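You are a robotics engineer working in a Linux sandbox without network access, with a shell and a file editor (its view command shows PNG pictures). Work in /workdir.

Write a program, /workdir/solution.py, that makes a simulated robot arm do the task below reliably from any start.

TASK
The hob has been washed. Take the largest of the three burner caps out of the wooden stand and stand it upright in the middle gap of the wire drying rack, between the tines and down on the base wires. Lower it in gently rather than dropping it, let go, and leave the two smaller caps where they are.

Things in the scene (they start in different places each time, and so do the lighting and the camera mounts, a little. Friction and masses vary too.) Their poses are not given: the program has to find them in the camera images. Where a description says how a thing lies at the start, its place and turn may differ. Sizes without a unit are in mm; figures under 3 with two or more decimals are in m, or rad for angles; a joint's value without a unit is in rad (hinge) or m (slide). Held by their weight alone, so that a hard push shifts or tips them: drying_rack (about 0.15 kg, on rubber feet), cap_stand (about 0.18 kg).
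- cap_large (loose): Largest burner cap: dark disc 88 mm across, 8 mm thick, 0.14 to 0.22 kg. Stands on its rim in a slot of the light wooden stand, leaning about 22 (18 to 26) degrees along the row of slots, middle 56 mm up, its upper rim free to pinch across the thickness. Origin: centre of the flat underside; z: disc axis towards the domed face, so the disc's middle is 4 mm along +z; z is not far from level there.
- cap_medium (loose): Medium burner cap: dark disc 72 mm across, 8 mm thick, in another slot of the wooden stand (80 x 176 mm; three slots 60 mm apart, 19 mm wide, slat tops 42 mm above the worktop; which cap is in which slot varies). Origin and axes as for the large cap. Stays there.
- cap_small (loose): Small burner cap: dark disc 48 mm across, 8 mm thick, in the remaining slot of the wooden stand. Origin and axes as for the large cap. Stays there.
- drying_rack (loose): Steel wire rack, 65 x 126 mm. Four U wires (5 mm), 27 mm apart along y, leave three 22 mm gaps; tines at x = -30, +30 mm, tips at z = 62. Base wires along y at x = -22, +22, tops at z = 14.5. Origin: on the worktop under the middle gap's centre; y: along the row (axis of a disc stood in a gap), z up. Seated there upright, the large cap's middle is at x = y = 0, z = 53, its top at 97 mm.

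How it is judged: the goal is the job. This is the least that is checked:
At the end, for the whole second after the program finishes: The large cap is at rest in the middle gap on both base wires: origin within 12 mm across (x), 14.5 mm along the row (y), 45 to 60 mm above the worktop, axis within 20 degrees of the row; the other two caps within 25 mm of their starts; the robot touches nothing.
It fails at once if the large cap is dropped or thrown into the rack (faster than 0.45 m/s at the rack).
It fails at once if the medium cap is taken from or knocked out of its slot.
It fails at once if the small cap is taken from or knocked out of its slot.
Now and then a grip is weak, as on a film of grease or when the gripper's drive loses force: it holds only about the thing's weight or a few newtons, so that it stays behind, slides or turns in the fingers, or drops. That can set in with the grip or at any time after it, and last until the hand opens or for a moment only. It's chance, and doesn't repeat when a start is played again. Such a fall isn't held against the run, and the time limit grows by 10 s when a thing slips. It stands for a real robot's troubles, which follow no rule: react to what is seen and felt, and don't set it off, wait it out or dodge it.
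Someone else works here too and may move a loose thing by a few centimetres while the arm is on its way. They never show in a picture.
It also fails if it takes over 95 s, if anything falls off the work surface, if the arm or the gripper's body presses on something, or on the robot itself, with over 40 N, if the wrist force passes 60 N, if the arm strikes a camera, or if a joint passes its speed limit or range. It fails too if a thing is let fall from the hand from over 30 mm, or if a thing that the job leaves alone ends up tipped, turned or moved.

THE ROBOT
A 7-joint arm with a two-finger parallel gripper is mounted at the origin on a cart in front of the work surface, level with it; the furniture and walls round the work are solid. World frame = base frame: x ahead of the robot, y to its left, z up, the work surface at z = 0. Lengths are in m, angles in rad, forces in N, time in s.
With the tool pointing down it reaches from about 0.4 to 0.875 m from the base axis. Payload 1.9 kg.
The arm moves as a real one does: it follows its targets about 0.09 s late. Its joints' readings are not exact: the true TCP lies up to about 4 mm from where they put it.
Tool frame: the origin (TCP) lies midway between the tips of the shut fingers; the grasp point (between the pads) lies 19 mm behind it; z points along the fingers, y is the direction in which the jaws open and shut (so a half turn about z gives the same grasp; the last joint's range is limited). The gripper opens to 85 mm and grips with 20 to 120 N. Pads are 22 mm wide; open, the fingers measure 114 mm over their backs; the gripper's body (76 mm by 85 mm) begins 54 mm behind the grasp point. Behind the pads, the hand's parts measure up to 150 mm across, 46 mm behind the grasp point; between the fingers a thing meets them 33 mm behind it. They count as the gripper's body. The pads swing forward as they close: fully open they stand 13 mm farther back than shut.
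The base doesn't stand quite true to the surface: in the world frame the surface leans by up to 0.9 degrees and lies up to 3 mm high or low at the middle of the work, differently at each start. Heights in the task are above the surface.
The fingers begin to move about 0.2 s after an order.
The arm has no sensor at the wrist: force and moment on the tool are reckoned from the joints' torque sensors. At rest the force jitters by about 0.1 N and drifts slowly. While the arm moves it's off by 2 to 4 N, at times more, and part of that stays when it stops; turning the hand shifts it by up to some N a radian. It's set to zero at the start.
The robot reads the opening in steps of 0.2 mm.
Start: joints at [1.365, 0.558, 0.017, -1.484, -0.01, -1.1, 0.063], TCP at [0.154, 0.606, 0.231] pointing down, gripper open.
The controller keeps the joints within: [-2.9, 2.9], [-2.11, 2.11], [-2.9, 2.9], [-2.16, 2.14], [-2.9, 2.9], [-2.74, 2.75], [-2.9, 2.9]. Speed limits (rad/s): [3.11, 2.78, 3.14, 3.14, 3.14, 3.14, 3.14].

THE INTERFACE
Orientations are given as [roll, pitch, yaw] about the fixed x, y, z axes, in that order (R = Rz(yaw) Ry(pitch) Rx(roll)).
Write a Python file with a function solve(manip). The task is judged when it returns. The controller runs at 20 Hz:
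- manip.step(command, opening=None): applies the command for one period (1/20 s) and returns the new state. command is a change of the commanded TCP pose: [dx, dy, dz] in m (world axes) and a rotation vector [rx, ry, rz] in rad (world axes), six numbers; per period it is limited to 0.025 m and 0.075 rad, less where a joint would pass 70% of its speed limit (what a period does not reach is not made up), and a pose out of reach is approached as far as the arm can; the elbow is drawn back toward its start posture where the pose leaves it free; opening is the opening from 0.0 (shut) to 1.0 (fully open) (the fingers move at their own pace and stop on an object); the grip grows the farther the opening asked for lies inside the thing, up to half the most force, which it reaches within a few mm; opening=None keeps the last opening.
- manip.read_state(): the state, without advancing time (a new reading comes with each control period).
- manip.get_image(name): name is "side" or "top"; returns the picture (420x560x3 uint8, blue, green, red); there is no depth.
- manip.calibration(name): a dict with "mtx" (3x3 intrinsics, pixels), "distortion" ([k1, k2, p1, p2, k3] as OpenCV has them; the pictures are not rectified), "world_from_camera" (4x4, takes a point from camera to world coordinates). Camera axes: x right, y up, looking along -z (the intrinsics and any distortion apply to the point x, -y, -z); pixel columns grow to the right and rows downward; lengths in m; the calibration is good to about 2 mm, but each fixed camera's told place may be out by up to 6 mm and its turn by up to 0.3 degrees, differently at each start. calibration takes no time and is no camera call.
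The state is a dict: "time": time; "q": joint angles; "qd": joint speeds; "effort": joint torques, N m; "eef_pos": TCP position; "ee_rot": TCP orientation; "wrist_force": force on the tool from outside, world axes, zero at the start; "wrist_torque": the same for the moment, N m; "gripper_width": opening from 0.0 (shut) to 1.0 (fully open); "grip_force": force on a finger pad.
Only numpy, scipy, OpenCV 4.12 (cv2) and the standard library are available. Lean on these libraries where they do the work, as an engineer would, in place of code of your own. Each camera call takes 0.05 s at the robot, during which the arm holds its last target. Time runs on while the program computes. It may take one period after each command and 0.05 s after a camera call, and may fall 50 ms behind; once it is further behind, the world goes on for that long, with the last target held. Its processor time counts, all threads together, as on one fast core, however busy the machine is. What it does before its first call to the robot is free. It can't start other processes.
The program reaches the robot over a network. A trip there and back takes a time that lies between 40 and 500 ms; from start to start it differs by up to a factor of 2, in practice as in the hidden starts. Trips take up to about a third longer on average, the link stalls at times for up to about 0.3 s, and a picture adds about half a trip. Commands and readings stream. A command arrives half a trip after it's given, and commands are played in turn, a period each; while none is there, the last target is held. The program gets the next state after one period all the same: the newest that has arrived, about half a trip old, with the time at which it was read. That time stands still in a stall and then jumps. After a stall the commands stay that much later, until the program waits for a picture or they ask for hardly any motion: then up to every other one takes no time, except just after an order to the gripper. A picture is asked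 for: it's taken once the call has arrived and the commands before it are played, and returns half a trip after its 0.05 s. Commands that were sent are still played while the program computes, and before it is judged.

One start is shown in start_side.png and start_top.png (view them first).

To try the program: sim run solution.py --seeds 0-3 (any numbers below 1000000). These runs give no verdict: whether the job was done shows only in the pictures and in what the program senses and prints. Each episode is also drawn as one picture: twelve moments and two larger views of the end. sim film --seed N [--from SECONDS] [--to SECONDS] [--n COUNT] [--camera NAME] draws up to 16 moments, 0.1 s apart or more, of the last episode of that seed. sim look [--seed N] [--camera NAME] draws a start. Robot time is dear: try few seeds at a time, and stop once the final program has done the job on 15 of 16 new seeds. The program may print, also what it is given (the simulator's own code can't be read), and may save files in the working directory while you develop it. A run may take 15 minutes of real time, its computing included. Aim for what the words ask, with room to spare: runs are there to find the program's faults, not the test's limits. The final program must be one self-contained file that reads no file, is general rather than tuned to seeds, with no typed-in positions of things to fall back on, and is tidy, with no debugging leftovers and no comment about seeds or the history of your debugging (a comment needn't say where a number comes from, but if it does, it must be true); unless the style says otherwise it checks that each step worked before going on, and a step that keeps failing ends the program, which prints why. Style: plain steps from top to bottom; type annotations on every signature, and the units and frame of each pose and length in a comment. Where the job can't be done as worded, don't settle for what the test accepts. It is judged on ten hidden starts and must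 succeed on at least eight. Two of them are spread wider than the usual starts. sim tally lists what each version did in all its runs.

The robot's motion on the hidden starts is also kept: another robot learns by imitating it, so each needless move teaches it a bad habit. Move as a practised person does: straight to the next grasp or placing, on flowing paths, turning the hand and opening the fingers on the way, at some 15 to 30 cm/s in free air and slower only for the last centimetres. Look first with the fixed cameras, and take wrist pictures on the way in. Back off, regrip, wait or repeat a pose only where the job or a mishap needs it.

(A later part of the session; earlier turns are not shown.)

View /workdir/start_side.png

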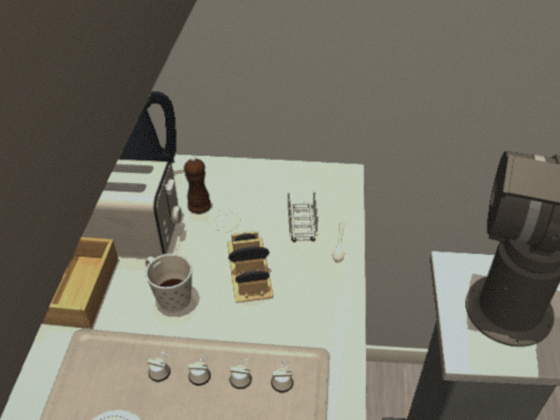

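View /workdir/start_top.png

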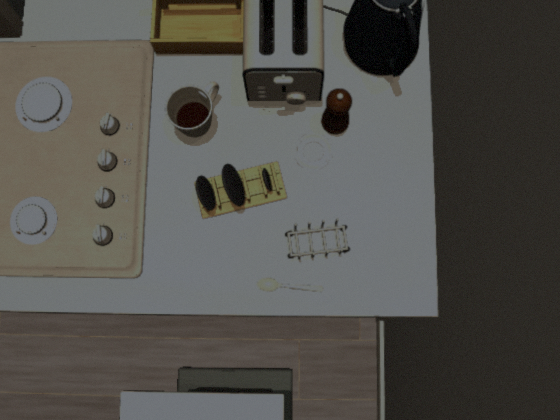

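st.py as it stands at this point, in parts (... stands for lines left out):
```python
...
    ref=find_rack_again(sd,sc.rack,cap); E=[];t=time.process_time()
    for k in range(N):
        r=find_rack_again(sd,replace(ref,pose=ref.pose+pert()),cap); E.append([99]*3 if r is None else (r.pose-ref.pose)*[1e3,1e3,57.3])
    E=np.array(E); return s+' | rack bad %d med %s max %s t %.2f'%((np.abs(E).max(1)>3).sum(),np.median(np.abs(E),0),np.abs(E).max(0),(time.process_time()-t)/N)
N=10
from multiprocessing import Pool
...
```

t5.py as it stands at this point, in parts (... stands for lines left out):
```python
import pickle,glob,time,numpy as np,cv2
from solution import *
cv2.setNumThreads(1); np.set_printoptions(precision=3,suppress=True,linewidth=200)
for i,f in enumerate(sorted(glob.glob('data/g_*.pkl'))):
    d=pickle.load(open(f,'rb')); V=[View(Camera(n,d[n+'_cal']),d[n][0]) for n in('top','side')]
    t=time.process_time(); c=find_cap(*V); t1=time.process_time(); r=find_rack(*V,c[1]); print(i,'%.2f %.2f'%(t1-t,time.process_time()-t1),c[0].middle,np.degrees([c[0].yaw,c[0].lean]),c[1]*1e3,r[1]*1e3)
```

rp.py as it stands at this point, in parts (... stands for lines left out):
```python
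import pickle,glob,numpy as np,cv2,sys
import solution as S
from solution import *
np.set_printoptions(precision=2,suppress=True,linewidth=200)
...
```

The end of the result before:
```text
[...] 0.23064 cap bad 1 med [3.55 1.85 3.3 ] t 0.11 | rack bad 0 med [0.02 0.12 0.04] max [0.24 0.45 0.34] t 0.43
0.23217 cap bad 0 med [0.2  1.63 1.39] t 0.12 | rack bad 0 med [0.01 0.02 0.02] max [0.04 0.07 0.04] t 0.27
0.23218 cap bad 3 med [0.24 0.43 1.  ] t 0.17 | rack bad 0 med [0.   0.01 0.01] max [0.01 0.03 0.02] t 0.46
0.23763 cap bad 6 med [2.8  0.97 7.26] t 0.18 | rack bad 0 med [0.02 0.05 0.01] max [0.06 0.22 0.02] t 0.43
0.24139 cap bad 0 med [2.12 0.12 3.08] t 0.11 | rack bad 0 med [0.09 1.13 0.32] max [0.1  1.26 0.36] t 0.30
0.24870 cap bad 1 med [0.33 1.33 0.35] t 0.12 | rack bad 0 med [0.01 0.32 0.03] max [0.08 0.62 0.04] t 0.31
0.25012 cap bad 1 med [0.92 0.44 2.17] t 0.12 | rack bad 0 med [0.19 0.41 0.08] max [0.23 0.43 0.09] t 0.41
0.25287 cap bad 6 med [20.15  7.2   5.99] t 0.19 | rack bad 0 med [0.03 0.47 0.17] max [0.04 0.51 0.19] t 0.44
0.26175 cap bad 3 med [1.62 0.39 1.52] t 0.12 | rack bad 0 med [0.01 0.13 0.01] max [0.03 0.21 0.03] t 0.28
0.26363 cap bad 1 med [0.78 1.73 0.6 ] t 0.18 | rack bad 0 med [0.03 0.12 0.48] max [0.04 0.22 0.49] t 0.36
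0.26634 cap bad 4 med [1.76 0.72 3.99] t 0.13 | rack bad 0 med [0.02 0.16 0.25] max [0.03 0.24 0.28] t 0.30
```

```bash
cd /workdir; cp solution.py v1.py; cat > src.py <<'E'
"""Take the largest burner cap out of its stand and stand it in the drying rack's middle gap.

Lengths are in m, angles in rad, forces in N and times in s unless noted. Two frames are used:
  robot frame  the world frame as the arm's readings give it;
  scene frame  the world frame as the top camera sees it, with the worktop at z = 0.
They differ by some mm. That offset is first guessed from the two cameras and then measured on
the cap in the hand. The job itself is move_cap, near the end of the file.
"""
from __future__ import annotations

import copy
from dataclasses import dataclass, replace
from typing import Any, Callable, Iterator

import cv2
import numpy as np
from scipy import ndimage
from scipy.interpolate import BSpline
from scipy.optimize import least_squares
from scipy.spatial.transform import Rotation

Array = np.ndarray
UP = np.array([0.0, 0.0, 1.0])

# The things (m, each in its own frame).
CAP_HEIGHT = 0.056                      # large cap's middle above the worktop, in the stand
CAP_LEAN = np.radians(22.0)
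RIM_RADIUS, RIM_HALF = 0.043, 0.0012    # radius and half thickness of the rim as the outline shows it
RIM_IN_SIGHT = {"top": 0.03, "side": 0.06}      # by camera: below this height the slats hide the rim
STAND_HALF = (0.040, 0.088)
SLOTS = (-0.06, 0.0, 0.06)              # slot centres along the stand's row
SLOT_SHIFT = 0.011                      # a leaning cap's middle from its slot's centre
SEAT_HEIGHT = 0.053                     # large cap's middle above the worktop, in the rack
PITCH = 0.027                           # from one of the rack's U wires to the next
TINE_ROWS = PITCH * np.array([-1.5, -0.5, 0.5, 1.5])
WIRE_RADIUS, FOOT_RADIUS = 0.0025, 0.0065
RACK_WIRES = np.array(                  # end points of 8 tines, 8 level wires and 4 feet, as they show
    [[(x, y, 0.0085), (x, y, 0.055)] for x in (-0.03, 0.03) for y in TINE_ROWS]
    + [[(-0.03, y, 0.0085), (0.03, y, 0.0085)] for y in TINE_ROWS]
    + [[(x, -0.055, 0.012), (x, 0.055, 0.012)] for x in (-0.022, 0.022)]
    + [[(-0.022, y, 0.012), (0.022, y, 0.012)] for y in (-0.055, 0.055)]
    + [[(x, y, 0.001), (x, y, 0.002)] for x in (-0.022, 0.022) for y in (-0.055, 0.055)])

# What is searched: the worktop in front of the robot (x, y; scene frame, m) and a row's yaw (rad).
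AREA_LOW, AREA_HIGH = np.array([0.32, -0.48]), np.array([0.78, 0.18])
ROW_TURNS = np.radians(np.arange(-66.0, 67.0, 3.0))
NUDGE = 0.056                           # how far (m) a thing is sought from where it was last seen

# The hand and its motion (m unless noted).
PERIOD = 0.05                           # s
FULL_OPENING, PICK_OPENING, RELEASE_OPENING = 0.085, 0.044, 0.055
CAP_AHEAD = 0.007                       # the held cap's middle lies this far beyond the TCP
STRAIGHTEN = np.radians(8.0)            # the pinch rights the cap by this much, which frees it in its slot,
PINCH_SHIFT = 0.005                     # and moves the pinched part this far along the cap's axis
STANDOFF = 0.08                         # last look before the grasp, back along the fingers
HOVER_HEIGHT = 0.128                    # held cap's middle above the worktop at the last look
CARRY_HEIGHT = 0.175                    # TCP height (robot frame) at which the held cap clears the others
CLEAR_HEIGHT = 0.15                     # the same for the empty hand
FAST, CAREFUL = 0.28, 0.12              # m/s
ACCELERATION, BRAKING = 0.5, 0.3        # m/s^2
TURN_RATE = 0.7                         # rad/s
TRIES = 3


class Failure(Exception):
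    """A step has failed for good."""


class NoHold(Exception):
    """The cap is not in the hand and has probably stayed where it stood."""


class CapGone(Exception):
    """The cap is neither in the hand nor where it stood."""


# ======================================================================== cameras and fitting

class Camera:
    """A fixed camera; `place` is its position (scene frame, m)."""

    def __init__(self, name: str, calibration: dict[str, Any]) -> None:
        pose = np.asarray(calibration["world_from_camera"], float)
        self.name = name
        self.matrix = np.asarray(calibration["mtx"], float)
        self.distortion = np.asarray(calibration["distortion"], float)
        self.turn = np.diag([1.0, -1.0, -1.0]) @ pose[:3, :3].T     # world to OpenCV's camera axes
        self.place = pose[:3, 3]

    def shifted(self, shift: Array) -> Camera:
        """The same camera, taken to stand `shift` (scene frame, m) away from here."""
        other = copy.copy(self)
        other.place = self.place + shift
        return other

    def project(self, points: Array) -> Array:
        """Pixels (column, row) of points (scene frame, m)."""
        local = (points.reshape(-1, 3) - self.place) @ self.turn.T
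        pixels, _ = cv2.projectPoints(local, np.zeros(3), np.zeros(3), self.matrix, self.distortion)
        return pixels.reshape(points.shape[:-1] + (2,))

    def scale(self, point: Array) -> float:
        """Pixels per m at a point (scene frame, m)."""
        return float(self.matrix[0, 0] / ((point - self.place) @ self.turn[2]))

    def sight(self, points: Array) -> Array:
        """Unit rays from the camera to points (scene frame, m)."""
        rays = points - self.place
        return rays / np.linalg.norm(rays, axis=-1, keepdims=True)

    def plan(self, picture: Array, height: float, cell: float) -> Array:
        """The picture laid on the search area at a height (m): rows x, columns y, `cell` m each."""
        corner = np.append(AREA_LOW, height) - self.place
        rays = self.turn @ np.column_stack([(0, cell, 0), (cell, 0, 0), corner])
        rows, columns = np.rint((AREA_HIGH - AREA_LOW) / cell).astype(int)
        maps = cv2.initUndistortRectifyMap(self.matrix, self.distortion, np.linalg.inv(rays),
                                           np.eye(3), (columns, rows), cv2.CV_32FC1)
        return cv2.remap(picture, *maps, cv2.INTER_LINEAR)


class View:
    """A picture, in the forms that are needed, and the camera that took it."""

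    def __init__(self, camera: Camera, picture: Array) -> None:
        colour = picture.astype(np.float32)
        blue, _, red = cv2.split(cv2.GaussianBlur(colour, (0, 0), 0.7))
        self.camera = camera
        self.grey = cv2.GaussianBlur(cv2.cvtColor(colour, cv2.COLOR_BGR2GRAY), (0, 0), 0.5)
        self.red = colour[..., 2].copy()            # sets the caps off from both wood and worktop
        self.log_red = np.log(red + 15.0)
        self.warmth = np.log((red + 8.0) / (blue + 8.0))    # high on wood, whether lit or shaded


def placed(points: Array, pose: Array) -> Array:
    """Points of a thing (own frame, m) in the scene frame, for its pose (x m, y m, yaw rad)."""
    return points @ Rotation.from_rotvec(pose[2] * UP).as_matrix().T + (pose[0], pose[1], 0.0)


def grid(x: float, y: float, z: float, step: float = 0.002) -> Array:
    """Shifts (m) up to the given reach either way along each axis."""
    axes = [step * np.arange(-round(reach / step), round(reach / step) + 1) for reach in (x, y, z)]
    return np.stack(np.meshgrid(*axes), axis=-1).reshape(-1, 3)


def refine(residuals: Callable[[Array], Array], start: Array, unit: Array, outlier: float) -> Array:
    """Robust least squares from `start`; `unit` is a small but telling change of each parameter."""
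    origin = 100.0      # least_squares takes its difference steps relative to the value

    def scaled(x: Array) -> Array:
        return residuals(start + (x - origin) * unit)

    fit = least_squares(scaled, np.full(len(start), origin), diff_step=1e-3, loss="soft_l1", f_scale=outlier,
                        ftol=1e-3, xtol=1e-4, max_nfev=12)
    return start + (fit.x - origin) * unit


# ======================================================================== finding the cap
# `hand` is the hand's bulk, which may hide the cap: spheres (x, y, z, radius; scene frame, m).

@dataclass
class Disc:
    """The large cap: middle (scene frame, m), yaw of its row from y and lean towards +y (rad)."""
    middle: Array
    yaw: float
    lean: float

    def axes(self) -> Array:
        """Columns (scene frame): across the disc, along its axis, up the disc."""
        return Rotation.from_euler("xz", [-self.lean, self.yaw]).as_matrix()

    def outline(self, camera: Camera) -> Array:
        """Points round the rim (scene frame, m) that make up the outline seen by the camera."""
        across, axis, upward = self.axes().T
        angles = np.linspace(0.0, 2.0 * np.pi, 72, endpoint=False)
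        spokes = np.outer(np.cos(angles), across) + np.outer(np.sin(angles), upward)
        sight = camera.sight(self.middle)
        face = np.tanh(-8.0 * spokes @ sight) * np.sign(axis @ sight)
        return self.middle + RIM_RADIUS * spokes + RIM_HALF * np.outer(face, axis)


def open_rim(camera: Camera, disc: Disc, hand: Array | None, in_stand: bool) -> tuple[Array, Array, Array]:
    """Which outline points are in sight, with their pixels and outward normals in the picture."""
    points = disc.outline(camera)
    pixels = camera.project(points)
    along = np.roll(pixels, -1, axis=0) - np.roll(pixels, 1, axis=0)
    normals = along[:, ::-1] * (1.0, -1.0) / np.linalg.norm(along, axis=1, keepdims=True)
    normals *= np.sign(np.sum((pixels - pixels.mean(axis=0)) * normals))
    seen = points[:, 2] > RIM_IN_SIGHT[camera.name if in_stand else "top"]
    if hand is not None:
        misses = np.linalg.norm(np.cross(camera.sight(points)[:, None], hand[:, :3] - camera.place), axis=2)
        seen &= np.all(misses > hand[:, 3], axis=1)
    return seen, pixels[seen], normals[seen]


def outline_scores(view: View, disc: Disc, shifts: Array, hand: Array | None, in_stand: bool) -> Array:
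    """How well an evenly dark outline shows (at most 1) with the disc moved by each of `shifts` (m)."""
    _, pixels, normals = open_rim(view.camera, disc, hand, in_stand)
    if len(pixels) < 8:
        return np.zeros(len(shifts))
    moves = view.camera.project(disc.middle + shifts) - view.camera.project(disc.middle)
    inside, outside = (cv2.remap(view.log_red, (moves[:, None] + pixels + side * normals).astype(np.float32),
                                 None, cv2.INTER_LINEAR) for side in (-1.5, 1.5))
    unevenness = np.abs(inside - np.median(inside, axis=1, keepdims=True))
    return np.mean(np.clip(2.0 * (outside - inside), -0.5, 1.0) - np.minimum(unevenness, 0.5), axis=1)


def best_match(views: list[View], guesses: list[Disc], shifts: Array, hand: Array | None,
               in_stand: bool) -> tuple[float, Disc]:
    """The best score among the guesses, each moved by each shift (m), and the disc that gives it."""
    scores = np.array([sum(outline_scores(view, guess, shifts, hand, in_stand) for view in views)
                       for guess in guesses])
    which, shift = np.unravel_index(np.argmax(scores), scores.shape)
    return scores.max(), replace(guesses[which], middle=guesses[which].middle + shifts[shift])


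def rim_edges(view: View, pixels: Array, normals: Array, reach: float) -> tuple[Array, Array]:
    """Where the cap's dark ends along each normal, within `reach` pixels, and whether it does."""
    if len(pixels) == 0:
        return pixels, np.zeros(0, bool)
    steps = np.arange(-reach - 1.0, reach + 2.1, 0.25)
    samples = pixels[:, None] + steps[:, None] * normals[:, None]
    profiles = ndimage.map_coordinates(view.red, samples.transpose(2, 0, 1)[::-1], order=1)
    dark = np.median(profiles[:, :4])
    rise = 14.0 + 0.1 * dark
    each = np.arange(len(pixels))
    first = np.argmax(profiles > dark + rise, axis=1)       # the first rise, not a shadow's edge beyond it
    beyond = profiles[each, np.minimum(first + 6, len(steps) - 1)]
    found = (first > 1) & (first < len(steps) - 6) & (beyond > dark + rise)
    half = np.maximum((dark + beyond) / 2.0, dark + 0.7 * rise)
    over = np.maximum(np.argmax(profiles > half[:, None], axis=1), 1)
    slope = np.maximum(profiles[each, over] - profiles[each, over - 1], 1e-3)
    distance = steps[over] - 0.25 * (profiles[each, over] - half) / slope
    return pixels + distance[:, None] * normals, found


def fit_disc(views: list[View], start: Disc, prior: Disc, spread: tuple[float, ...], hand: Array | None,
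             in_stand: bool) -> tuple[Disc, list[float]]:
    """Fit the disc to its edges; also gives, for each view, the share of the open rim that fits.

    `spread` is how far x, y, z (m), yaw and lean (rad) may well lie from the prior's. Blur swells
    or shrinks the outline a little, so each view gets an allowance for that (pixels).
    """
    expected = np.r_[prior.middle, prior.yaw, prior.lean, np.zeros(len(views))]
    spreads = np.r_[spread, np.full(len(views), 0.3)]
    units = np.r_[0.001, 0.001, 0.001, 0.02, 0.02, np.full(len(views), 0.5)]

    def disc(x: Array) -> Disc:
        return Disc(x[:3], x[3], x[4])

    def misfits(x: Array) -> Iterator[Array]:
        for view, (seen, normals, edge, found), swell in zip(views, edges, x[5:]):
            pixels = view.camera.project(disc(x).outline(view.camera))[seen]
            yield np.sum((pixels - edge) * normals, axis=1)[found] + swell

    def residuals(x: Array) -> Array:
        return np.concatenate([misfit / 0.7 for misfit in misfits(x)] + [(x - expected) / spreads])

    best = np.r_[start.middle, start.yaw, start.lean, np.zeros(len(views))]
    for reach in (3.0, 2.0):
        edges = []
        for view in views:
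            seen, pixels, normals = open_rim(view.camera, disc(best), hand, in_stand)
            edges.append((seen, normals, *rim_edges(view, pixels, normals, reach)))
        best = refine(residuals, best, units, 0.7)
    return disc(best), [float(np.sum(np.abs(misfit) < 0.7) / max(seen.sum(), 14))
                        for misfit, (seen, *_) in zip(misfits(best), edges)]


def find_stand(top: View) -> Array:
    """Pose of the wooden stand (x m, y m, yaw rad; scene frame), to a few mm."""
    cell = 0.004
    warmth, red = (top.camera.plan(layer, 0.015, cell) for layer in (top.warmth, top.red))
    wood = np.clip((warmth - np.median(warmth)) / 0.25, 0, 1) * np.clip(2.5 * red / np.median(red), 0, 1)
    cells = np.mgrid[-30:31, -30:31, 0:1].reshape(3, -1).T * cell
    found = []
    for yaw in ROW_TURNS:
        beyond = np.max(np.abs(placed(cells, np.array([0, 0, -yaw])))[:, :2] - STAND_HALF, axis=1)
        board, border = beyond < 0, (beyond >= 0) & (beyond < 0.012)
        kernel = (board / board.sum() - border / border.sum()).reshape(61, 61)
        _, score, _, (column, row) = cv2.minMaxLoc(cv2.filter2D(wood, -1, kernel.astype(np.float32)))
        found.append((score, *(AREA_LOW + cell * np.array([row, column])), yaw))
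    return np.array(max(found)[1:])


def find_cap(top: View, side: View) -> tuple[Disc, Array] | None:
    """The large cap in the stand, and how far from there (scene frame, m) the side camera sees it."""
    stand = find_stand(top)
    matches = []
    for slot in SLOTS:
        for sign in (1.0, -1.0):
            middle = placed(np.array([0.0, slot + sign * SLOT_SHIFT, CAP_HEIGHT]), stand)
            guesses = [Disc(middle, stand[2] + turn, sign * CAP_LEAN) for turn in (-0.06, 0.0, 0.06)]
            top_score, above = best_match([top], guesses, grid(0.01, 0.01, 0), None, True)
            side_score, aside = best_match([side], [above], grid(0.024, 0.028, 0), None, True)
            matches.append((2.0 * top_score + side_score, above, aside))
    _, above, aside = max(matches, key=lambda match: match[0])
    cap, (top_share,) = fit_disc([top], above, above, (0.01, 0.01, 2e-4, 0.04, 0.04), None, True)
    aside = replace(cap, middle=aside.middle)
    aside, (side_share,) = fit_disc([side], aside, aside, (0.01, 0.01, 2e-4, 0.003, 0.003), None, True)
    print("DBG find_cap", top_share, side_share, cap.middle, np.degrees([cap.yaw, cap.lean]), (aside.middle - cap.middle) * 1e3)
    return (cap, aside.middle - cap.middle) if top_share > 0.6 and side_share > 0.4 else None


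def cap_is_unmoved(side: View, cap: Disc, hand: Array) -> bool:
    """Whether the standing cap still shows where it did."""
    found, (share,) = fit_disc([side], cap, cap, (0.004, 0.004, 2e-4, 0.01, 0.003), hand, True)
    print("DBG unmoved", share, (found.middle - cap.middle) * 1e3)
    return bool(share > 0.75 and np.linalg.norm(found.middle - cap.middle) < 0.003)


def find_cap_again(top: View, side: View, cap: Disc, hand: Array) -> Disc | None:
    """The standing cap near where it was, leaning either way, seen past the hand."""
    guesses = [replace(cap, yaw=cap.yaw + turn, lean=lean)
               for turn in np.radians(np.arange(-15, 16, 5)) for lean in (cap.lean, -cap.lean)]
    _, match = best_match([top, side], guesses, grid(NUDGE, NUDGE, 0), hand, True)
    found, shares = fit_disc([top, side], match, match, (0.01, 0.01, 0.001, 0.05, 0.02), hand, True)
    print("DBG again", shares, (found.middle - cap.middle) * 1e3, np.degrees([found.yaw - cap.yaw, found.lean]))
    return found if min(shares) > 0.7 else None


def find_pinched_cap(top: View, expected: Disc, hand: Array) -> Disc | None:
    """The cap just pinched, from the part that shows beside the hand."""
    _, match = best_match([top], [expected], grid(0.004, 0.012, 0, step=0.001), hand, True)
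    found, (share,) = fit_disc([top], match, expected, (0.002, 0.005, 2e-4, 0.003, 0.003), hand, True)
    print("DBG pinched", share, (found.middle - expected.middle) * 1e3)
    return found if share > 0.6 else None


def find_held_cap(top: View, side: View, expected: Disc, hand: Array) -> Disc | None:
    """The cap in the hand, which may have slid or turned between the pads."""
    spread = (0.006, 0.002, 0.005, 0.003, 0.003)
    slides = (grid(0.034, 0, 0.028) - 0.014 * UP) @ expected.axes().T
    _, match = best_match([side], [expected], slides, hand, False)
    found, (share,) = fit_disc([side], match, expected, spread, hand, False)
    print("DBG held side", share, (found.middle - expected.middle) * 1e3)
    if share < 0.4:
        return None
    depths = np.outer(np.linspace(-0.011, 0.011, 23), side.camera.sight(found.middle))
    _, match = best_match([top], [found], depths, hand, False)
    both, (top_share, side_share) = fit_disc([top, side], match, expected, spread, hand, False)
    print("DBG held both", top_share, side_share, (both.middle - expected.middle) * 1e3)
    return both if top_share > 0.6 and side_share > 0.8 * share else found     # the arm may hide it from above


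def find_cap_in_rack(side: View, seated: Disc, hand: Array) -> Disc | None:
    """The cap standing in any gap of the rack; `seated` is how it would stand in the middle one."""
    guesses = [replace(seated, lean=lean) for lean in np.radians(np.arange(-18, 19, 6))]
    _, match = best_match([side], guesses, grid(0.01, PITCH + 0.01, 0) @ seated.axes().T, hand, False)
    found, (share,) = fit_disc([side], match, match, (0.004, 0.004, 2e-4, 0.06, 0.1), hand, False)
    print("DBG seated", share, seated.axes().T @ (found.middle - seated.middle) * 1e3, np.degrees([found.yaw - seated.yaw, found.lean]))
    return found if share > 0.5 else None


# ======================================================================== finding the rack

@dataclass
class Rack:
    """Pose (x m, y m, yaw rad; scene frame) and the run of its shadows in x, y per unit of height."""
    pose: Array
    shadow: Array

    def cap_at(self, height: float) -> Disc:
        """The cap square with the middle gap, its middle `height` (m) above the worktop."""
        return Disc(np.array([self.pose[0], self.pose[1], height]), self.pose[2], 0.0)

    def holds(self, cap: Disc | None) -> bool:
        """Whether the cap stands in the middle gap."""
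        return cap is not None and np.linalg.norm(cap.middle - self.cap_at(SEAT_HEIGHT).middle) < PITCH / 2.0

    def layers(self, camera: Camera, pixels: Array) -> Array:
        """How much of each pixel is tine, level wire, a level wire's shine, foot and shadow; then ones."""
        wires = placed(RACK_WIRES, self.pose)
        shadows = wires[:16] + wires[:16, :, 2:] * np.append(self.shadow, -1.0)
        ends = camera.project(np.concatenate([wires, shadows])).astype(np.float32)
        run = (ends[:, 1] - ends[:, 0])[..., None]
        offset = pixels - ends[:, 0, :, None]
        along = np.clip(np.sum(offset * run, axis=1) / (np.sum(run * run, axis=1) + 1e-6), 0.0, 1.0)
        offset -= along[:, None] * run
        squared = np.sum(offset * offset, axis=1)
        scale = camera.scale(wires[0, 0])

        def cover(which: slice, radius: float) -> Array:
            return np.clip(0.5 + (radius * scale - np.sqrt(squared[which].min(axis=0))) / 2.0, 0.0, 1.0)

        tine = cover(slice(0, 8), WIRE_RADIUS)
        level, shine = ((1.0 - tine) * cover(slice(8, 16), radius) for radius in (WIRE_RADIUS, 0.4 * WIRE_RADIUS))
        foot = (1.0 - tine - level) * cover(slice(16, 20), FOOT_RADIUS)
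        shaded = (1.0 - tine - level - foot) * cover(slice(20, None), 0.8 * WIRE_RADIUS)
        return np.array([tine, level, shine, foot, shaded, np.ones_like(tine)])


class WirePicture:
    """A view prepared for the rack near `pose`: thin things' contrast to the worktop behind them.

    In the hand's shade the wires look quite different, so lit and shaded parts get their own tones.
    """

    def __init__(self, view: View, pose: Array, cap: Disc | None = None) -> None:
        self.camera = view.camera
        ground = view.grey.astype(np.uint8)
        for operation in (cv2.MORPH_CLOSE, cv2.MORPH_OPEN):
            ground = cv2.morphologyEx(ground, operation, np.ones((9, 9), np.uint8))
        ground = cv2.medianBlur(ground, 5).astype(np.float32) + 1.0
        centre = self.camera.project(np.array([pose[0], pose[1], 0.0]))
        lit = np.percentile(cv2.getRectSubPix(ground, (120, 120), tuple(centre)), 85)
        self.contrast = view.grey / ground - 1.0
        self.shade = np.clip(1.0 - ground / lit, 0.0, 0.6)
        hidden = (view.warmth > np.median(view.warmth[::4, ::4]) + 0.3).astype(np.uint8)    # by wood or the cap
        if cap is not None:
            cv2.fillPoly(hidden, [np.rint(self.camera.project(cap.outline(self.camera))).astype(np.int32)], 1)
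        self.usable = 1 - cv2.dilate(hidden, np.ones((5, 5), np.uint8))

    def pixels_round(self, rack: Rack) -> Array:
        """The usable pixels (columns, rows) on and beside the rack's wires."""
        mask = np.zeros_like(self.usable)
        cv2.polylines(mask, np.rint(self.camera.project(placed(RACK_WIRES, rack.pose))).astype(np.int32), False, 1, 9)
        return np.array(np.nonzero(mask & self.usable)[::-1])

    def misfit(self, rack: Rack, pixels: Array) -> Array:
        """What is left of the contrast once each of the rack's layers has been given its best tone."""
        contrast, shade = (layer[pixels[1], pixels[0]] for layer in (self.contrast, self.shade))
        layers = rack.layers(self.camera, pixels.astype(np.float32))
        basis = np.vstack([layers, layers * shade]).astype(float)
        tones = np.linalg.solve(basis @ basis.T + 0.05 * np.eye(len(basis)), basis @ contrast)
        return tones @ basis - contrast

    def fit(self, guesses: list[Rack]) -> tuple[Rack, float]:
        """Refine the best of some close guesses; also gives the share of the contrast it explains."""
        pixels = self.pixels_round(guesses[len(guesses) // 2])
        if pixels.shape[1] < 200:
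            return guesses[0], 0.0
        start = min(guesses, key=lambda guess: np.var(self.misfit(guess, pixels)))
        best = refine(lambda x: self.misfit(Rack(x[:3], x[3:]), pixels), np.r_[start.pose, start.shadow],
                      np.array([0.001, 0.001, 0.02, 0.05, 0.05]), 0.08)
        rack = Rack(best[:3], best[3:])
        return rack, float(1.0 - np.var(self.misfit(rack, pixels)) / np.var(self.contrast[pixels[1], pixels[0]]))

    def search_near(self, rack: Rack) -> Rack:
        """The rack, shifted and turned to where its tines, wires and feet match the picture best."""
        half, reach = 44, 36        # pixels: half the template, and how far it is slid
        centre = np.array([rack.pose[0], rack.pose[1], 0.02])
        spot = self.camera.project(centre)
        pixels = np.mgrid[-half:half + 1, -half:half + 1][::-1].reshape(2, -1) + np.rint(spot)[:, None]
        contrast = np.clip(self.contrast, -0.4, 0.4) * self.usable
        whole, shaded = (cv2.getRectSubPix(layer, (2 * (half + reach) + 1,) * 2, tuple(np.rint(spot)))
                         for layer in (contrast, contrast * (self.shade > 0.15)))
        shifts = grid(NUDGE, NUDGE, 0, step=0.001)
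        columns, rows = np.rint(self.camera.project(centre + shifts) - spot + reach).astype(int).clip(0, 2 * reach).T

        def match(picture: Array, layer: Array) -> Array:
            template = layer.reshape(2 * half + 1, -1).astype(np.float32)
            template -= cv2.blur(template, (7, 7))
            return cv2.matchTemplate(picture, template / np.linalg.norm(template), cv2.TM_CCORR)

        found = []
        for yaw in rack.pose[2] + np.radians(np.arange(-20, 21, 4)):
            turned = replace(rack, pose=np.append(rack.pose[:2], yaw))
            tine, level, _, foot, _, _ = turned.layers(self.camera, pixels.astype(np.float32))
            score = sum(match(part, layer) ** 2 for part in (shaded, whole - shaded) for layer in (tine, level))
            score = (score + 2.0 * np.minimum(match(whole, foot), 0.0) ** 2)[rows, columns]   # feet are always dark
            found.append((score.max(), *(rack.pose[:2] + shifts[score.argmax(), :2]), yaw))
        return replace(rack, pose=np.array(max(found)[1:]))


def rack_scores(view: View, cell: float) -> Iterator[Array]:
    """For each of ROW_TURNS, a plan (`cell` m a cell) of how well dark tines and feet show round each cell."""
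    ground = cv2.morphologyEx(view.grey, cv2.MORPH_CLOSE, np.ones((7, 7), np.uint8))
    dark = np.minimum((ground - view.grey) / (ground + 15.0), 0.35)
    tines = np.mean([view.camera.plan(dark, height, cell) for height in (0.02, 0.03, 0.04, 0.05)], axis=0)
    rows, columns = tines.shape
    pad = round(0.09 / cell)
    tines, feet = np.pad(tines, pad), np.pad(view.camera.plan(dark, 0.003, cell), pad)
    probes = [(tines, 1.0, 0.030, TINE_ROWS),       # plan, weight, +-x and y (rack frame, m)
              (tines, -0.5, 0.041, TINE_ROWS), (tines, -0.5, 0.030, PITCH * np.arange(-2, 3)),
              (feet, 0.8, 0.024, (-0.058, 0.058)), (feet, -0.4, 0.010, (-0.074, 0.074))]
    for yaw in ROW_TURNS:
        score = np.zeros((rows, columns), np.float32)
        for plan, weight, x, ys in probes:
            points = placed(np.array([(side * x, y, 0.0) for side in (-1, 1) for y in ys]), np.array([0, 0, yaw]))
            for row, column, _ in np.rint(points / cell).astype(int) + pad:
                score += weight / len(points) * plan[row:row + rows, column:column + columns]
        yield score


def find_rack(top: View, side: View) -> tuple[Rack, Array] | None:
    """The rack, and how far from there (scene frame, m; about 1 cm at most) the side camera sees it."""
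    cell = 0.002
    found = []
    for yaw, above, aside in zip(ROW_TURNS, rack_scores(top, cell), rack_scores(side, cell)):
        _, score, _, (column, row) = cv2.minMaxLoc(above + cv2.dilate(aside, np.ones((5, 11), np.uint8)))
        found.append((score, *(AREA_LOW + cell * np.array([row, column])), yaw))
    pose = np.array(max(found)[1:])
    rack, top_share = WirePicture(top, pose).fit([Rack(pose, run) for run in grid(0.9, 0.9, 0, step=0.3)[:, :2]])
    aside, side_share = WirePicture(side, pose).fit([replace(rack, pose=rack.pose + shift)
                                                     for shift in grid(0.003, 0.009, 0, step=0.003)])
    print("DBG rack", rack.pose, top_share, side_share, (aside.pose - rack.pose) * [1e3, 1e3, 57.3])
    if top_share < 0.35:
        return None
    return rack, np.append(aside.pose[:2] - rack.pose[:2], 0.0) if side_share > 0.35 else np.zeros(3)


def find_rack_again(side: View, rack: Rack, cap: Disc | None) -> Rack | None:
    """The rack near where it was, partly hidden by the cap and in the hand's shade."""
    picture = WirePicture(side, rack.pose, cap)
    found, share = picture.fit([picture.search_near(rack)])
    print("DBG rack again", share, (found.pose - rack.pose) * [1e3, 1e3, 57.3])
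    if np.all(np.abs(found.pose - rack.pose) < (0.003, 0.003, 0.05)):
        return rack     # unmoved: the pose from the clear view is the better one
    return found if share > 0.3 else None


# ======================================================================== moving the arm

def never() -> bool:
    return False


class Arm:
    """Streams targets to the arm; `target` (robot frame, m) and `turn` are the last TCP pose sent."""

    def __init__(self, manip: Any) -> None:
        self.manip = manip
        self.state = manip.read_state()
        self.target = self.position.copy()
        self.turn = Rotation.from_euler("xyz", self.state["ee_rot"])

    @property
    def position(self) -> Array:
        """The TCP as last read (robot frame, m)."""
        return np.asarray(self.state["eef_pos"], float)

    @property
    def force(self) -> Array:
        """The force on the tool as last read (robot frame, N)."""
        return np.asarray(self.state["wrist_force"], float)

    @property
    def width(self) -> float:
        """The opening as last read (m)."""
        return float(self.state["gripper_width"]) * FULL_OPENING

    def has_cap(self) -> bool:
        """Whether something as thick as a cap is between the pads."""
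        return 0.003 < self.width < 0.012

    def grips_firmly(self) -> bool:
        return self.has_cap() and self.state["grip_force"] > 30.0

    def step(self, target: Array, turn: Rotation, opening: float | None = None) -> None:
        """One period towards a TCP pose (robot frame, m), with an opening in m."""
        command = np.r_[target - self.target, (turn * self.turn.inv()).as_rotvec()]
        self.state = self.manip.step(command, None if opening is None else opening / FULL_OPENING)
        self.target, self.turn = target, turn

    def ease(self, share: float, target: Array, turn: Rotation, opening: float | None = None) -> None:
        """One period that covers a share of what is left of the way to a TCP pose (robot frame, m)."""
        swing = Rotation.from_rotvec(share * (turn * self.turn.inv()).as_rotvec())
        self.step(self.target + share * (target - self.target), swing * self.turn, opening)

    def hold(self, seconds: float, opening: float | None = None, until: Callable[[], bool] = never) -> bool:
        """Keep still for the time, or until the condition is met; says whether it was."""
        for _ in range(round(seconds / PERIOD)):
            self.step(self.target, self.turn, opening)
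            opening = None
            if until():
                return True
        return False

    def glide(self, corners: list[Array], speed: float, turn: Rotation | None = None, opening: float | None = None,
              turning: tuple[float, float] = (0.0, 0.9), until: Callable[[], bool] = never) -> bool:
        """Follow a rounded path by the corners (robot frame, m) to the last, at up to `speed` (m/s).

        The hand turns between the `turning` shares of the way. Says whether `until` cut it short.
        """
        points = np.array([self.target, *corners])
        degree = min(2, len(corners))
        knots = np.r_[[0.0] * degree, np.linspace(0, 1, len(points) - degree + 1), [1.0] * degree]
        path = BSpline(knots, points, degree)(np.linspace(0, 1, 300))
        way = np.r_[0.0, np.cumsum(np.linalg.norm(np.diff(path, axis=0), axis=1) + 1e-9)]

        first = self.turn
        swing = ((first if turn is None else turn) * first.inv()).as_rotvec()
        share = np.clip((way / way[-1] - turning[0]) / (turning[1] - turning[0]), 0.0, 1.0)
        turned = share * share * (3.0 - 2.0 * share)

        halfway = (way[1:] + way[:-1]) / 2.0
        room = np.minimum(ACCELERATION * halfway, BRAKING * (way[-1] - halfway))
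        spans = np.maximum(np.diff(way) / np.minimum(speed, np.sqrt(2.0 * room)),
                           np.diff(turned) * np.linalg.norm(swing) / TURN_RATE)
        times = np.r_[0.0, np.cumsum(spans)]
        progress = np.interp(np.arange(-1, times[-1] / PERIOD + 3) * PERIOD, times, way)
        for along in ndimage.uniform_filter1d(progress, 5, mode="nearest"):     # smoothed against jerks
            target = np.array([np.interp(along, way, coordinate) for coordinate in path.T])
            self.step(target, Rotation.from_rotvec(np.interp(along, way, turned) * swing) * first, opening)
            opening = None
            if until():
                return True
        return False

    def look(self, camera: Camera) -> View:
        picture = self.manip.get_image(camera.name)
        self.state = self.manip.read_state()
        return View(camera, picture)


def tool_turn(disc: Disc) -> Rotation:
    """The tool's orientation with the fingers pointing down the disc and the jaws along its axis."""
    return Rotation.from_matrix(disc.axes() * (1.0, -1.0, -1.0))


def round_the_base(start: Array, end: Array) -> Array:
    """A corner (robot frame, m) that keeps a long move from passing too near the arm's base."""
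    corner = (start + end) / 2.0
    corner[:2] *= max(1.0, 0.52 / np.linalg.norm(corner[:2]))
    return corner


# ======================================================================== the job

@dataclass
class Scene:
    """What is known of the scene."""
    top: Camera
    side_at_cap: Camera     # the side camera, shifted to agree with the top one where the cap stands
    side_at_rack: Camera    # and where the rack stands
    offset: Array           # robot frame minus scene frame (m)
    cap: Disc               # where the cap stands or last stood
    rack: Rack


def hand_bulk(arm: Arm, scene: Scene) -> Array:
    """The hand as spheres (x, y, z, radius; scene frame, m)."""
    finger = ((0.005, -0.010, 0.016), (0.008, -0.030, 0.018), (0.020, -0.055, 0.025), (0.028, -0.085, 0.030))
    spheres = np.array(     # tool frame, m
        [(0.0, side * (arm.width / 2.0 + y), z, radius) for side in (-1, 1) for y, z, radius in finger]
        + [(0.0, 0.0, -0.10, 0.046), (0.0, 0.0, -0.14, 0.050), (0.0, 0.0, -0.19, 0.048)])
    spheres[:, :3] = arm.turn.apply(spheres[:, :3]) + arm.position - scene.offset
    return spheres


def held_cap(arm: Arm, scene: Scene) -> Disc:
    """Where the cap is if it sits in the hand as it was pinched."""
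    across, _, downward = arm.turn.as_matrix().T
    yaw, lean = np.arctan2(across[1], across[0]), np.arcsin(np.cross(across, UP) @ downward)
    return Disc(arm.position + CAP_AHEAD * downward - scene.offset, yaw, lean)


def over_cap(scene: Scene, back: float) -> Array:
    """The TCP position (robot frame, m) `back` m up the standing cap from where it is pinched."""
    return scene.cap.middle + (CAP_AHEAD + back) * scene.cap.axes()[:, 2] + scene.offset


def survey(arm: Arm, top: Camera, side: Camera) -> Scene:
    """Find the cap and the rack with both cameras, the arm being out of their way."""
    for _ in range(TRIES):
        top_view, side_view = arm.look(top), arm.look(side)
        cap_found = find_cap(top_view, side_view)
        if cap_found is None:
            continue
        cap, error_at_cap = cap_found
        side_view.camera = side.shifted(-error_at_cap)
        rack_found = find_rack(top_view, side_view)
        if rack_found is None:
            continue
        rack, further_error = rack_found
        # The truth lies between the two cameras; the side one is the less sure of y.
        offset = (error_at_cap + further_error / 2.0) * (0.5, 0.25, 0.0)
        return Scene(top, side_view.camera, side_view.camera.shifted(-further_error), offset, cap, rack)
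    raise Failure("the drying rack was not found" if cap_found else "the large cap was not found in the stand")


def approach(arm: Arm, scene: Scene) -> None:
    """Go to just above the cap, turning the hand and setting the fingers on the way."""
    corners = [over_cap(scene, STANDOFF)]
    if np.linalg.norm(corners[0] - arm.target) > 0.3:
        entry = over_cap(scene, STANDOFF + 0.07)
        corners = [round_the_base(arm.target, entry), entry, *corners]
    arm.glide(corners, FAST, tool_turn(scene.cap), PICK_OPENING)


def reach_down(arm: Arm, scene: Scene) -> None:
    """Check that the cap is still there, follow it if it has been moved, and put the fingers round it."""
    side, hand = arm.look(scene.side_at_cap), hand_bulk(arm, scene)
    if not cap_is_unmoved(side, scene.cap, hand):
        cap = find_cap_again(arm.look(scene.top), side, scene.cap, hand)
        if cap is None:
            raise CapGone("the cap is not where it stood")
        scene.cap = cap
    free = arm.force
    corners = [over_cap(scene, back) for back in (STANDOFF - 0.005, 0.055, 0.0)]
    if arm.glide(corners, CAREFUL, tool_turn(scene.cap), turning=(0.0, 0.4),
                 until=lambda: np.linalg.norm(arm.force - free) > 10.0):
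        arm.step(arm.position, arm.turn)
        raise NoHold("the fingers met something on the way to the cap")


def pinch(arm: Arm, scene: Scene) -> None:
    """Close on the cap, slowly enough not to jolt the stand, and right it a little in doing so."""
    leaning = np.clip(scene.cap.lean / CAP_LEAN, -1.0, 1.0)
    position = over_cap(scene, 0.0) - leaning * PINCH_SHIFT * scene.cap.axes()[:, 1]
    turn = tool_turn(replace(scene.cap, lean=scene.cap.lean - leaning * STRAIGHTEN))
    for _ in range(TRIES):
        for now in np.arange(1, 23) * PERIOD:
            arm.ease(min(now, 0.4), position, turn, np.interp(now, (0.0, 0.25, 1.1), (PICK_OPENING, 0.028, 0.002)))
        arm.hold(0.15, opening=0.0)
        view = arm.look(scene.top)
        if arm.grips_firmly() or arm.hold(0.4, until=arm.grips_firmly):
            break
        if not arm.has_cap():
            raise NoHold("the fingers missed the cap")
        print("The grip is weak; gripping again.")
        arm.hold(1.5, PICK_OPENING, until=lambda: arm.width > 0.012)
    else:
        raise Failure("the gripper gets no firm hold of the cap")
    print("DBG grip", arm.width, arm.state["grip_force"], arm.force)
    expected = held_cap(arm, scene)
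    seen = find_pinched_cap(view, expected, hand_bulk(arm, scene))
    if seen is not None:        # the cap marks where the pads are in the scene frame
        scene.offset = scene.offset + expected.middle - seen.middle


def carry(arm: Arm, scene: Scene) -> None:
    """Draw the cap out of its slot and bring it over the rack, turning it upright on the way."""
    cap, goal = held_cap(arm, scene), scene.rack.cap_at(HOVER_HEIGHT)
    upward = replace(cap, lean=0.75 * cap.lean).axes()[:, 2]    # leads away from both slats
    clear = arm.target + upward * (CARRY_HEIGHT - arm.target[2]) / upward[2]
    hover = goal.middle + CAP_AHEAD * UP + scene.offset
    corners = [arm.target + 0.03 * upward, clear, np.append(hover[:2], CARRY_HEIGHT), hover]
    if arm.glide(corners, FAST, tool_turn(goal), turning=(0.15, 0.95), until=lambda: not arm.has_cap()):
        if np.linalg.norm((arm.position - hover)[:2]) < 0.05:
            raise CapGone("the cap slipped out of the fingers over the rack")
        raise NoHold("the cap slipped out of the fingers")


def line_up(arm: Arm, scene: Scene) -> Array:
    """Look at the held cap and the rack; gives the TCP position (robot frame, m) that seats the cap."""
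    arm.hold(0.2)       # the arm swings a little past a stop
    for _ in range(TRIES):
        top, earlier = arm.look(scene.top), arm.position
        side = arm.look(scene.side_at_rack)
        if not arm.has_cap():
            raise CapGone("the cap slipped out of the fingers over the rack")
        top.camera = top.camera.shifted(arm.position - earlier)     # as if both were taken at once
        cap = find_held_cap(top, side, held_cap(arm, scene), hand_bulk(arm, scene))
        rack = find_rack_again(side, scene.rack, cap) if cap else None
        if cap and rack:
            scene.rack = rack
            goal = rack.cap_at(SEAT_HEIGHT)
            lever = cap.middle + scene.offset - arm.position        # from the TCP to the cap's middle
            return goal.middle + scene.offset - (tool_turn(goal) * arm.turn.inv()).apply(lever)
    raise Failure("the rack was not found again" if cap else "the cap was not seen in the hand")


def lower(arm: Arm, scene: Scene, seat: Array) -> bool:
    """Lower the cap until it is felt to rest; says whether that was at the TCP position `seat`.

    A touch is felt about half a second late and the arm is stiff, so the cap goes slowly past the
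    tines' tips and creeps the last few mm.
    """
    heights, speeds = (0.0055, 0.014, 0.046, 0.060), (0.0035, 0.025, 0.025, 0.06)     # m above the seat, m/s
    turn = tool_turn(scene.rack.cap_at(SEAT_HEIGHT))
    above = np.append(seat[:2], max(arm.target[2] - 0.008, seat[2] + 0.055))
    if np.linalg.norm((above - arm.target)[:2]) > 0.006 or above[2] > arm.target[2]:
        arm.glide([above], CAREFUL, turn)
    pushes = [arm.force[2]] * 20
    speed, touched = 0.0, False
    while not touched and arm.target[2] > seat[2] - 0.010:
        speed = min(speed + ACCELERATION * PERIOD, np.interp(arm.target[2] - seat[2], heights, speeds))
        share = 0.25
        arm.ease(share, np.append(seat[:2], arm.target[2] - speed * PERIOD / share), turn)
        if not arm.has_cap():
            raise CapGone("the cap slipped out of the fingers over the rack")
        pushes.append(arm.force[2])
        touched = pushes[-1] - np.median(pushes[-20:-4]) > 2.8
    print("DBG touch", touched, (arm.position - seat) * 1e3, (arm.target - seat) * 1e3, np.round(pushes[-8:], 1))
    arm.step(np.append(arm.target[:2], arm.position[2]), arm.turn)      # take back what was sent past the touch
    return bool(touched and arm.position[2] < seat[2] + 0.010)


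def seat_cap(arm: Arm, scene: Scene) -> None:
    """From above the rack, bring the cap down on the base wires of the middle gap."""
    hover_height = arm.target[2]
    for _ in range(TRIES):
        if lower(arm, scene, line_up(arm, scene)):
            return
        side = arm.look(scene.side_at_rack)     # a cap that slides in the fingers seats at another height
        if scene.rack.holds(find_cap_in_rack(side, scene.rack.cap_at(SEAT_HEIGHT), hand_bulk(arm, scene))):
            return
        print("The cap did not come to rest on the base wires; lining it up again.")
        arm.glide([np.append(arm.target[:2], hover_height)], CAREFUL)
    raise Failure("the cap would not go down into the middle gap")


def let_go(arm: Arm) -> None:
    """Open the fingers and, if they are down among the things, draw them back."""
    if not arm.hold(2.0, RELEASE_OPENING, until=lambda: arm.width > 0.012):
        raise Failure("the fingers did not open")
    if arm.target[2] < CLEAR_HEIGHT - 0.02:
        upward = -arm.turn.as_matrix()[:, 2]
        arm.glide([arm.target + upward * (CLEAR_HEIGHT - arm.target[2]) / upward[2]], FAST)


def look_in_rack(arm: Arm, scene: Scene) -> Disc | None:
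    """The cap, if it stands in the rack; the rack's pose is brought up to date."""
    side, hand = arm.look(scene.side_at_rack), hand_bulk(arm, scene)
    cap = find_cap_in_rack(side, scene.rack.cap_at(SEAT_HEIGHT), hand)
    scene.rack = find_rack_again(side, scene.rack, cap) or scene.rack
    return cap


def move_cap(arm: Arm, top: Camera, side: Camera) -> None:
    """The whole job, taken up again from wherever the cap stands if it gets away."""
    home, home_turn = arm.target, arm.turn      # the start pose (robot frame, m) is out of the cameras' way
    scene = survey(arm, top, side)
    for _ in range(TRIES + 1):
        try:
            approach(arm, scene)
            reach_down(arm, scene)
            pinch(arm, scene)
            carry(arm, scene)
            seat_cap(arm, scene)
        except NoHold as mishap:
            print(f"Going back for the cap: {mishap}.")
            let_go(arm)
            continue
        except CapGone as mishap:
            print(f"Looking for the cap: {mishap}.")
        let_go(arm)
        cap = look_in_rack(arm, scene)
        if cap is None:
            print("The cap does not show in the rack; stepping aside for a clear view.")
            lifted = np.append(arm.target[:2], home[2])
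            arm.glide([lifted, round_the_base(lifted, home), home], FAST, home_turn)
            cap = look_in_rack(arm, scene)
        if scene.rack.holds(cap):
            return
        if cap is None:
            scene = survey(arm, top, side)
        else:
            print("The cap stands in the wrong gap; taking it out again.")
            scene.cap, scene.side_at_cap = cap, scene.side_at_rack
    raise Failure("the cap kept getting away")


def solve(manip: Any) -> None:
    cv2.setNumThreads(1)
    top, side = (Camera(name, manip.calibration(name)) for name in ("top", "side"))
    try:
        move_cap(Arm(manip), top, side)
        print("The large cap stands in the rack's middle gap.")
    except Failure as failure:
        print(f"Stopped: {failure}.")
E
cat > mk.sh <<'E'
grep -v 'print("DBG' src.py > solution.py; cat src.py wrap.txt > dev.py
E
sh mk.sh
sed -i 's/import solution as S/import src as S/; s/from solution import/from src import/' rp.py
cat > st.py <<'E'
from rp import *
import builtins,time,os
S.print=lambda *a:None
cv2.setNumThreads(1)
rng=np.random.default_rng(0); out=[]
def one(f):
    L,cal,pics=load(f)
    if len(pics)<7: return
    t=time.process_time()
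    sc=survey(Arm(F(pics)),Camera('top',cal['top']),Camera('side',cal['side'])); t0=time.process_time()-t
    def pert():
        r=rng.uniform(.012,.052); b=rng.uniform(0,6.28); return np.array([r*np.cos(b),r*np.sin(b),rng.uniform(-.2,.2)])
    a=arm_at(pics[2][2]); v=View(sc.side_at_cap,pics[2][1]); h=hand_bulk(a,sc); fa=0
    for k in range(3*N):
        d=pert(); fa+=cap_is_unmoved(v,replace(sc.cap,middle=sc.cap.middle+[d[0],d[1],0],yaw=sc.cap.yaw+d[2]),h)
    s='%s t %.2f unmoved %d false %d'%(f[7:14],t0,cap_is_unmoved(v,sc.cap,h),fa)
    i=[k for k in range(3,len(pics)) if pics[k][0]=='side'][0]
    a=arm_at(pics[i][2]); sd=View(sc.side_at_rack,pics[i][1]); cap=find_held_cap(View(sc.top,pics[i-1][1]),sd,held_cap(a,sc),hand_bulk(a,sc))
    ref=find_rack_again(sd,sc.rack,cap); E=[];t=time.process_time()
    for k in range(N):
        r=find_rack_again(sd,replace(ref,pose=ref.pose+pert()),cap); E.append([99]*3 if r is None else (r.pose-ref.pose)*[1e3,1e3,57.3])
    E=np.array(E); return s+' | rack bad %d med %s max %s t %.2f'%((np.abs(E).max(1)>3).sum(),np.median(np.abs(E),0),np.abs(E).max(0),(time.process_time()-t)/N)
N=10
from multiprocessing import Pool
for r in Pool(4).map(one,sorted(glob.glob('data/r_*'))): print(r)
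def two(f):
    L=pickle.load(open(f,'rb')); pics=[(n,L['pics'][0][1][k],L['pics'][0][2]) for k,n in enumerate(('top','side'))]
    sc=survey(Arm(F(pics)),Camera('top',L['cal']['top']),Camera('side',L['cal']['side']))
    tag,im,st,_=[p for p in L['pics'] if p[0]=='mid'][0]; h=hand_bulk(arm_at(st),sc); E=[]
    for k in range(12):
        r=rng.uniform(.012,.05); b=rng.uniform(0,6.28)
        c=find_cap_again(View(sc.top,im[0]),View(sc.side_at_cap,im[1]),replace(sc.cap,middle=sc.cap.middle+[r*np.cos(b),r*np.sin(b),0],yaw=sc.cap.yaw+rng.uniform(-.2,.2)),h)
        E.append([99]*5 if c is None else np.r_[(c.middle-sc.cap.middle)*1e3,np.degrees([c.yaw-sc.cap.yaw,c.lean-sc.cap.lean])])
    return np.array(E)
for r in Pool(4).map(two,sorted(glob.glob('data/e_*'))): print((np.abs(r).max(1)>4).sum(),np.median(np.abs(r),0),np.abs(r).max(0))
E
OMP_NUM_THREADS=1 python3 st.py
cat > t5.py <<'E'
from rp import *
for i,f in enumerate(sorted(glob.glob('data/g_*.pkl'))):
    d=pickle.load(open(f,'rb')); survey(Arm(F([(n,d[n][0],d['state']) for n in('top','side')])),*[Camera(n,d[n+'_cal']) for n in('top','side')])
E
OMP_NUM_THREADS=1 python3 t5.py | paste - -
```

```text
0.21714 t 1.05 unmoved 1 false 0 | rack bad 0 med [0.09 0.31 0.38] max [0.1  0.34 0.4 ] t 0.29
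0.21921 t 0.88 unmoved 1 false 0 | rack bad 0 med [0.08 0.2  0.35] max [0.13 0.29 0.41] t 0.46
0.22654 t 1.07 unmoved 1 false 0 | rack bad 0 med [0.01 0.59 0.73] max [0.26 2.39 0.76] t 0.34
0.23064 t 1.01 unmoved 1 false 0 | rack bad 0 med [0.05 0.27 0.04] max [0.25 1.19 0.4 ] t 0.45
0.23217 t 0.79 unmoved 1 false 0 | rack bad 0 med [0.02 0.02 0.03] max [0.04 0.08 0.05] t 0.36
0.23218 t 0.81 unmoved 1 false 0 | rack bad 0 med [0.02 0.1  0.02] max [0.03 0.13 0.04] t 0.37
0.23763 t 0.83 unmoved 1 false 0 | rack bad 0 med [0.09 0.32 0.01] max [0.16 0.73 0.03] t 0.35
0.24139 t 0.80 unmoved 1 false 0 | rack bad 0 med [0.1  1.52 0.3 ] max [0.1  1.54 0.3 ] t 0.41
0.24870 t 0.78 unmoved 1 false 0 | rack bad 0 med [0.01 0.26 0.03] max [0.05 0.52 0.04] t 0.37
0.25012 t 0.69 unmoved 1 false 0 | rack bad 0 med [0.19 0.44 0.07] max [0.27 0.48 0.15] t 0.36
0.25287 t 0.87 unmoved 1 false 0 | rack bad 0 med [0.04 0.46 0.16] max [0.05 0.55 0.18] t 0.35
0.26175 t 0.67 unmoved 1 false 0 | rack bad 0 med [0.01 0.05 0.01] max [0.06 0.3  0.07] t 0.39
0.26363 t 0.74 unmoved 1 false 0 | rack bad 0 med [0.02 0.31 0.48] max [0.04 0.41 0.49] t 0.34
0.26634 t 0.84 unmoved 1 false 0 | rack bad 0 med [0.02 0.12 0.23] max [0.12 0.8  0.25] t 0.30
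0 [0.13 0.16 0.1  0.55 0.1 ] [0.18 0.23 0.13 0.71 0.15]
0 [0.45 0.65 0.29 1.33 0.19] [0.5  0.71 0.33 1.5  0.38]
0 [0.21 0.09 0.28 0.09 0.23] [0.27 0.11 0.32 0.22 0.29]
DBG find_cap 0.9811320754716981 1.0 [ 0.57 -0.23  0.06] [18.73 21.84] [-7.3 10.9 -0. ]	DBG rack [ 0.57 -0.01 -0.35] 0.8387168439327769 0.8840302111330836 [-1.22 -5.99  0.25]
DBG find_cap 1.0 1.0 [ 0.47 -0.05  0.06] [18.01 22.86] [ 3.28 -8.97  0.  ]	DBG rack [ 0.59 -0.24  0.31] 0.8801084313773387 0.8445408505051604 [-0.31  0.59 -0.09]
DBG find_cap 0.9811320754716981 0.9696969696969697 [ 0.52 -0.18  0.06] [ 3.24 20.47] [ 1.24 15.39  0.  ]	DBG rack [ 0.57 -0.01 -0.29] 0.7593354064770079 0.7858357543652674 [-0.48 -8.   -0.12]
DBG find_cap 1.0 1.0 [ 0.51 -0.3   0.06] [-13.86  22.76] [6.35 0.67 0.  ]	DBG rack [ 0.55  0.   -0.3 ] 0.8816052301436877 0.8585352501659735 [-0.56 -0.81  0.42]
DBG find_cap 1.0 0.9696969696969697 [ 0.56 -0.14  0.06] [-25.14  22.18] [1.34 0.17 0.  ]	DBG rack [ 0.56 -0.29  0.06] 0.8695781199450536 0.7961713915546972 [-1.73 -0.55 -0.31]
DBG find_cap 1.0 0.9696969696969697 [ 0.61 -0.07  0.06] [-29.72  21.3 ] [0.62 3.66 0.  ]	DBG rack [ 0.54 -0.35 -0.16] 0.8459653012353077 0.8079597910174274 [2.49 0.54 0.64]
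DBG find_cap 1.0 1.0 [ 0.57 -0.33  0.06] [-13.14  23.01] [-1.76  3.65 -0.  ]	DBG rack [ 0.6  -0.05 -0.09] 0.8499048925851251 0.8375992686421768 [ 2.2  -1.42 -0.12]
DBG find_cap 1.0 1.0 [ 0.5  -0.12  0.06] [-15.94  21.49] [ 0.24 -0.11 -0.  ]	DBG rack [ 0.41 -0.33 -0.2 ] 0.8844663250760864 0.8034959830759932 [-0.54  1.56  0.43]
DBG find_cap 1.0 1.0 [ 0.48 -0.27  0.06] [-16.06  22.91] [ -1.78 -10.78   0.  ]	DBG rack [ 0.52 -0.01  0.2 ] 0.8511969324215902 0.8711638188862157 [0.53 1.75 0.1 ]
DBG find_cap 1.0 1.0 [ 0.53 -0.06  0.06] [18.04 22.74] [-5.82 12.97 -0.  ]	DBG rack [ 0.6  -0.35  0.19] 0.8588146953323594 0.7705972682772936 [0.64 5.33 0.56]
DBG find_cap 1.0 1.0 [ 0.5  -0.18  0.06] [34.38 23.22] [0.61 4.31 0.  ]	DBG rack [ 0.53 -0.03 -0.25] 0.8832409021064223 0.8237933481611721 [-1.15  0.83  0.3 ]
DBG find_cap 0.9811320754716981 0.9696969696969697 [ 0.43 -0.24  0.06] [-27.3   21.91] [17.29  1.6   0.  ]	DBG rack [ 0.56 -0.05 -0.33] 0.7430896014978667 0.638533852679035 [0.01 0.11 0.13]
DBG find_cap 1.0 0.9696969696969697 [ 0.46 -0.06  0.06] [-11.33  22.33] [ 0.8  -0.24  0.  ]	DBG rack [ 0.53 -0.25 -0.23] 0.869581764540126 0.8449005703552147 [ 1.04 -4.34  0.41]
DBG find_cap 0.9811320754716981 1.0 [ 0.56 -0.11  0.06] [-19.92  22.46] [-8.01 -2.65 -0.  ]	DBG rack [ 0.47 -0.36 -0.17] 0.8389725356305333 0.8131583161985371 [ 0.51 -2.32  0.62]
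DBG find_cap 1.0 1.0 [ 0.56 -0.1   0.06] [14.19 23.46] [ 6.34 -6.08  0.  ]	DBG rack [ 0.62 -0.33  0.25] 0.8291679165565098 0.8226604552069658 [-0.23 -1.85 -0.51]
DBG find_cap 0.7358490566037735 1.0 [ 0.6  -0.32  0.06] [16.44 25.55] [-3.18  3.23  0.  ]	DBG rack [ 0.54 -0.07 -0.32] 0.8451732453731526 0.8256302044455405 [-0.41 -1.81 -0.14]
```

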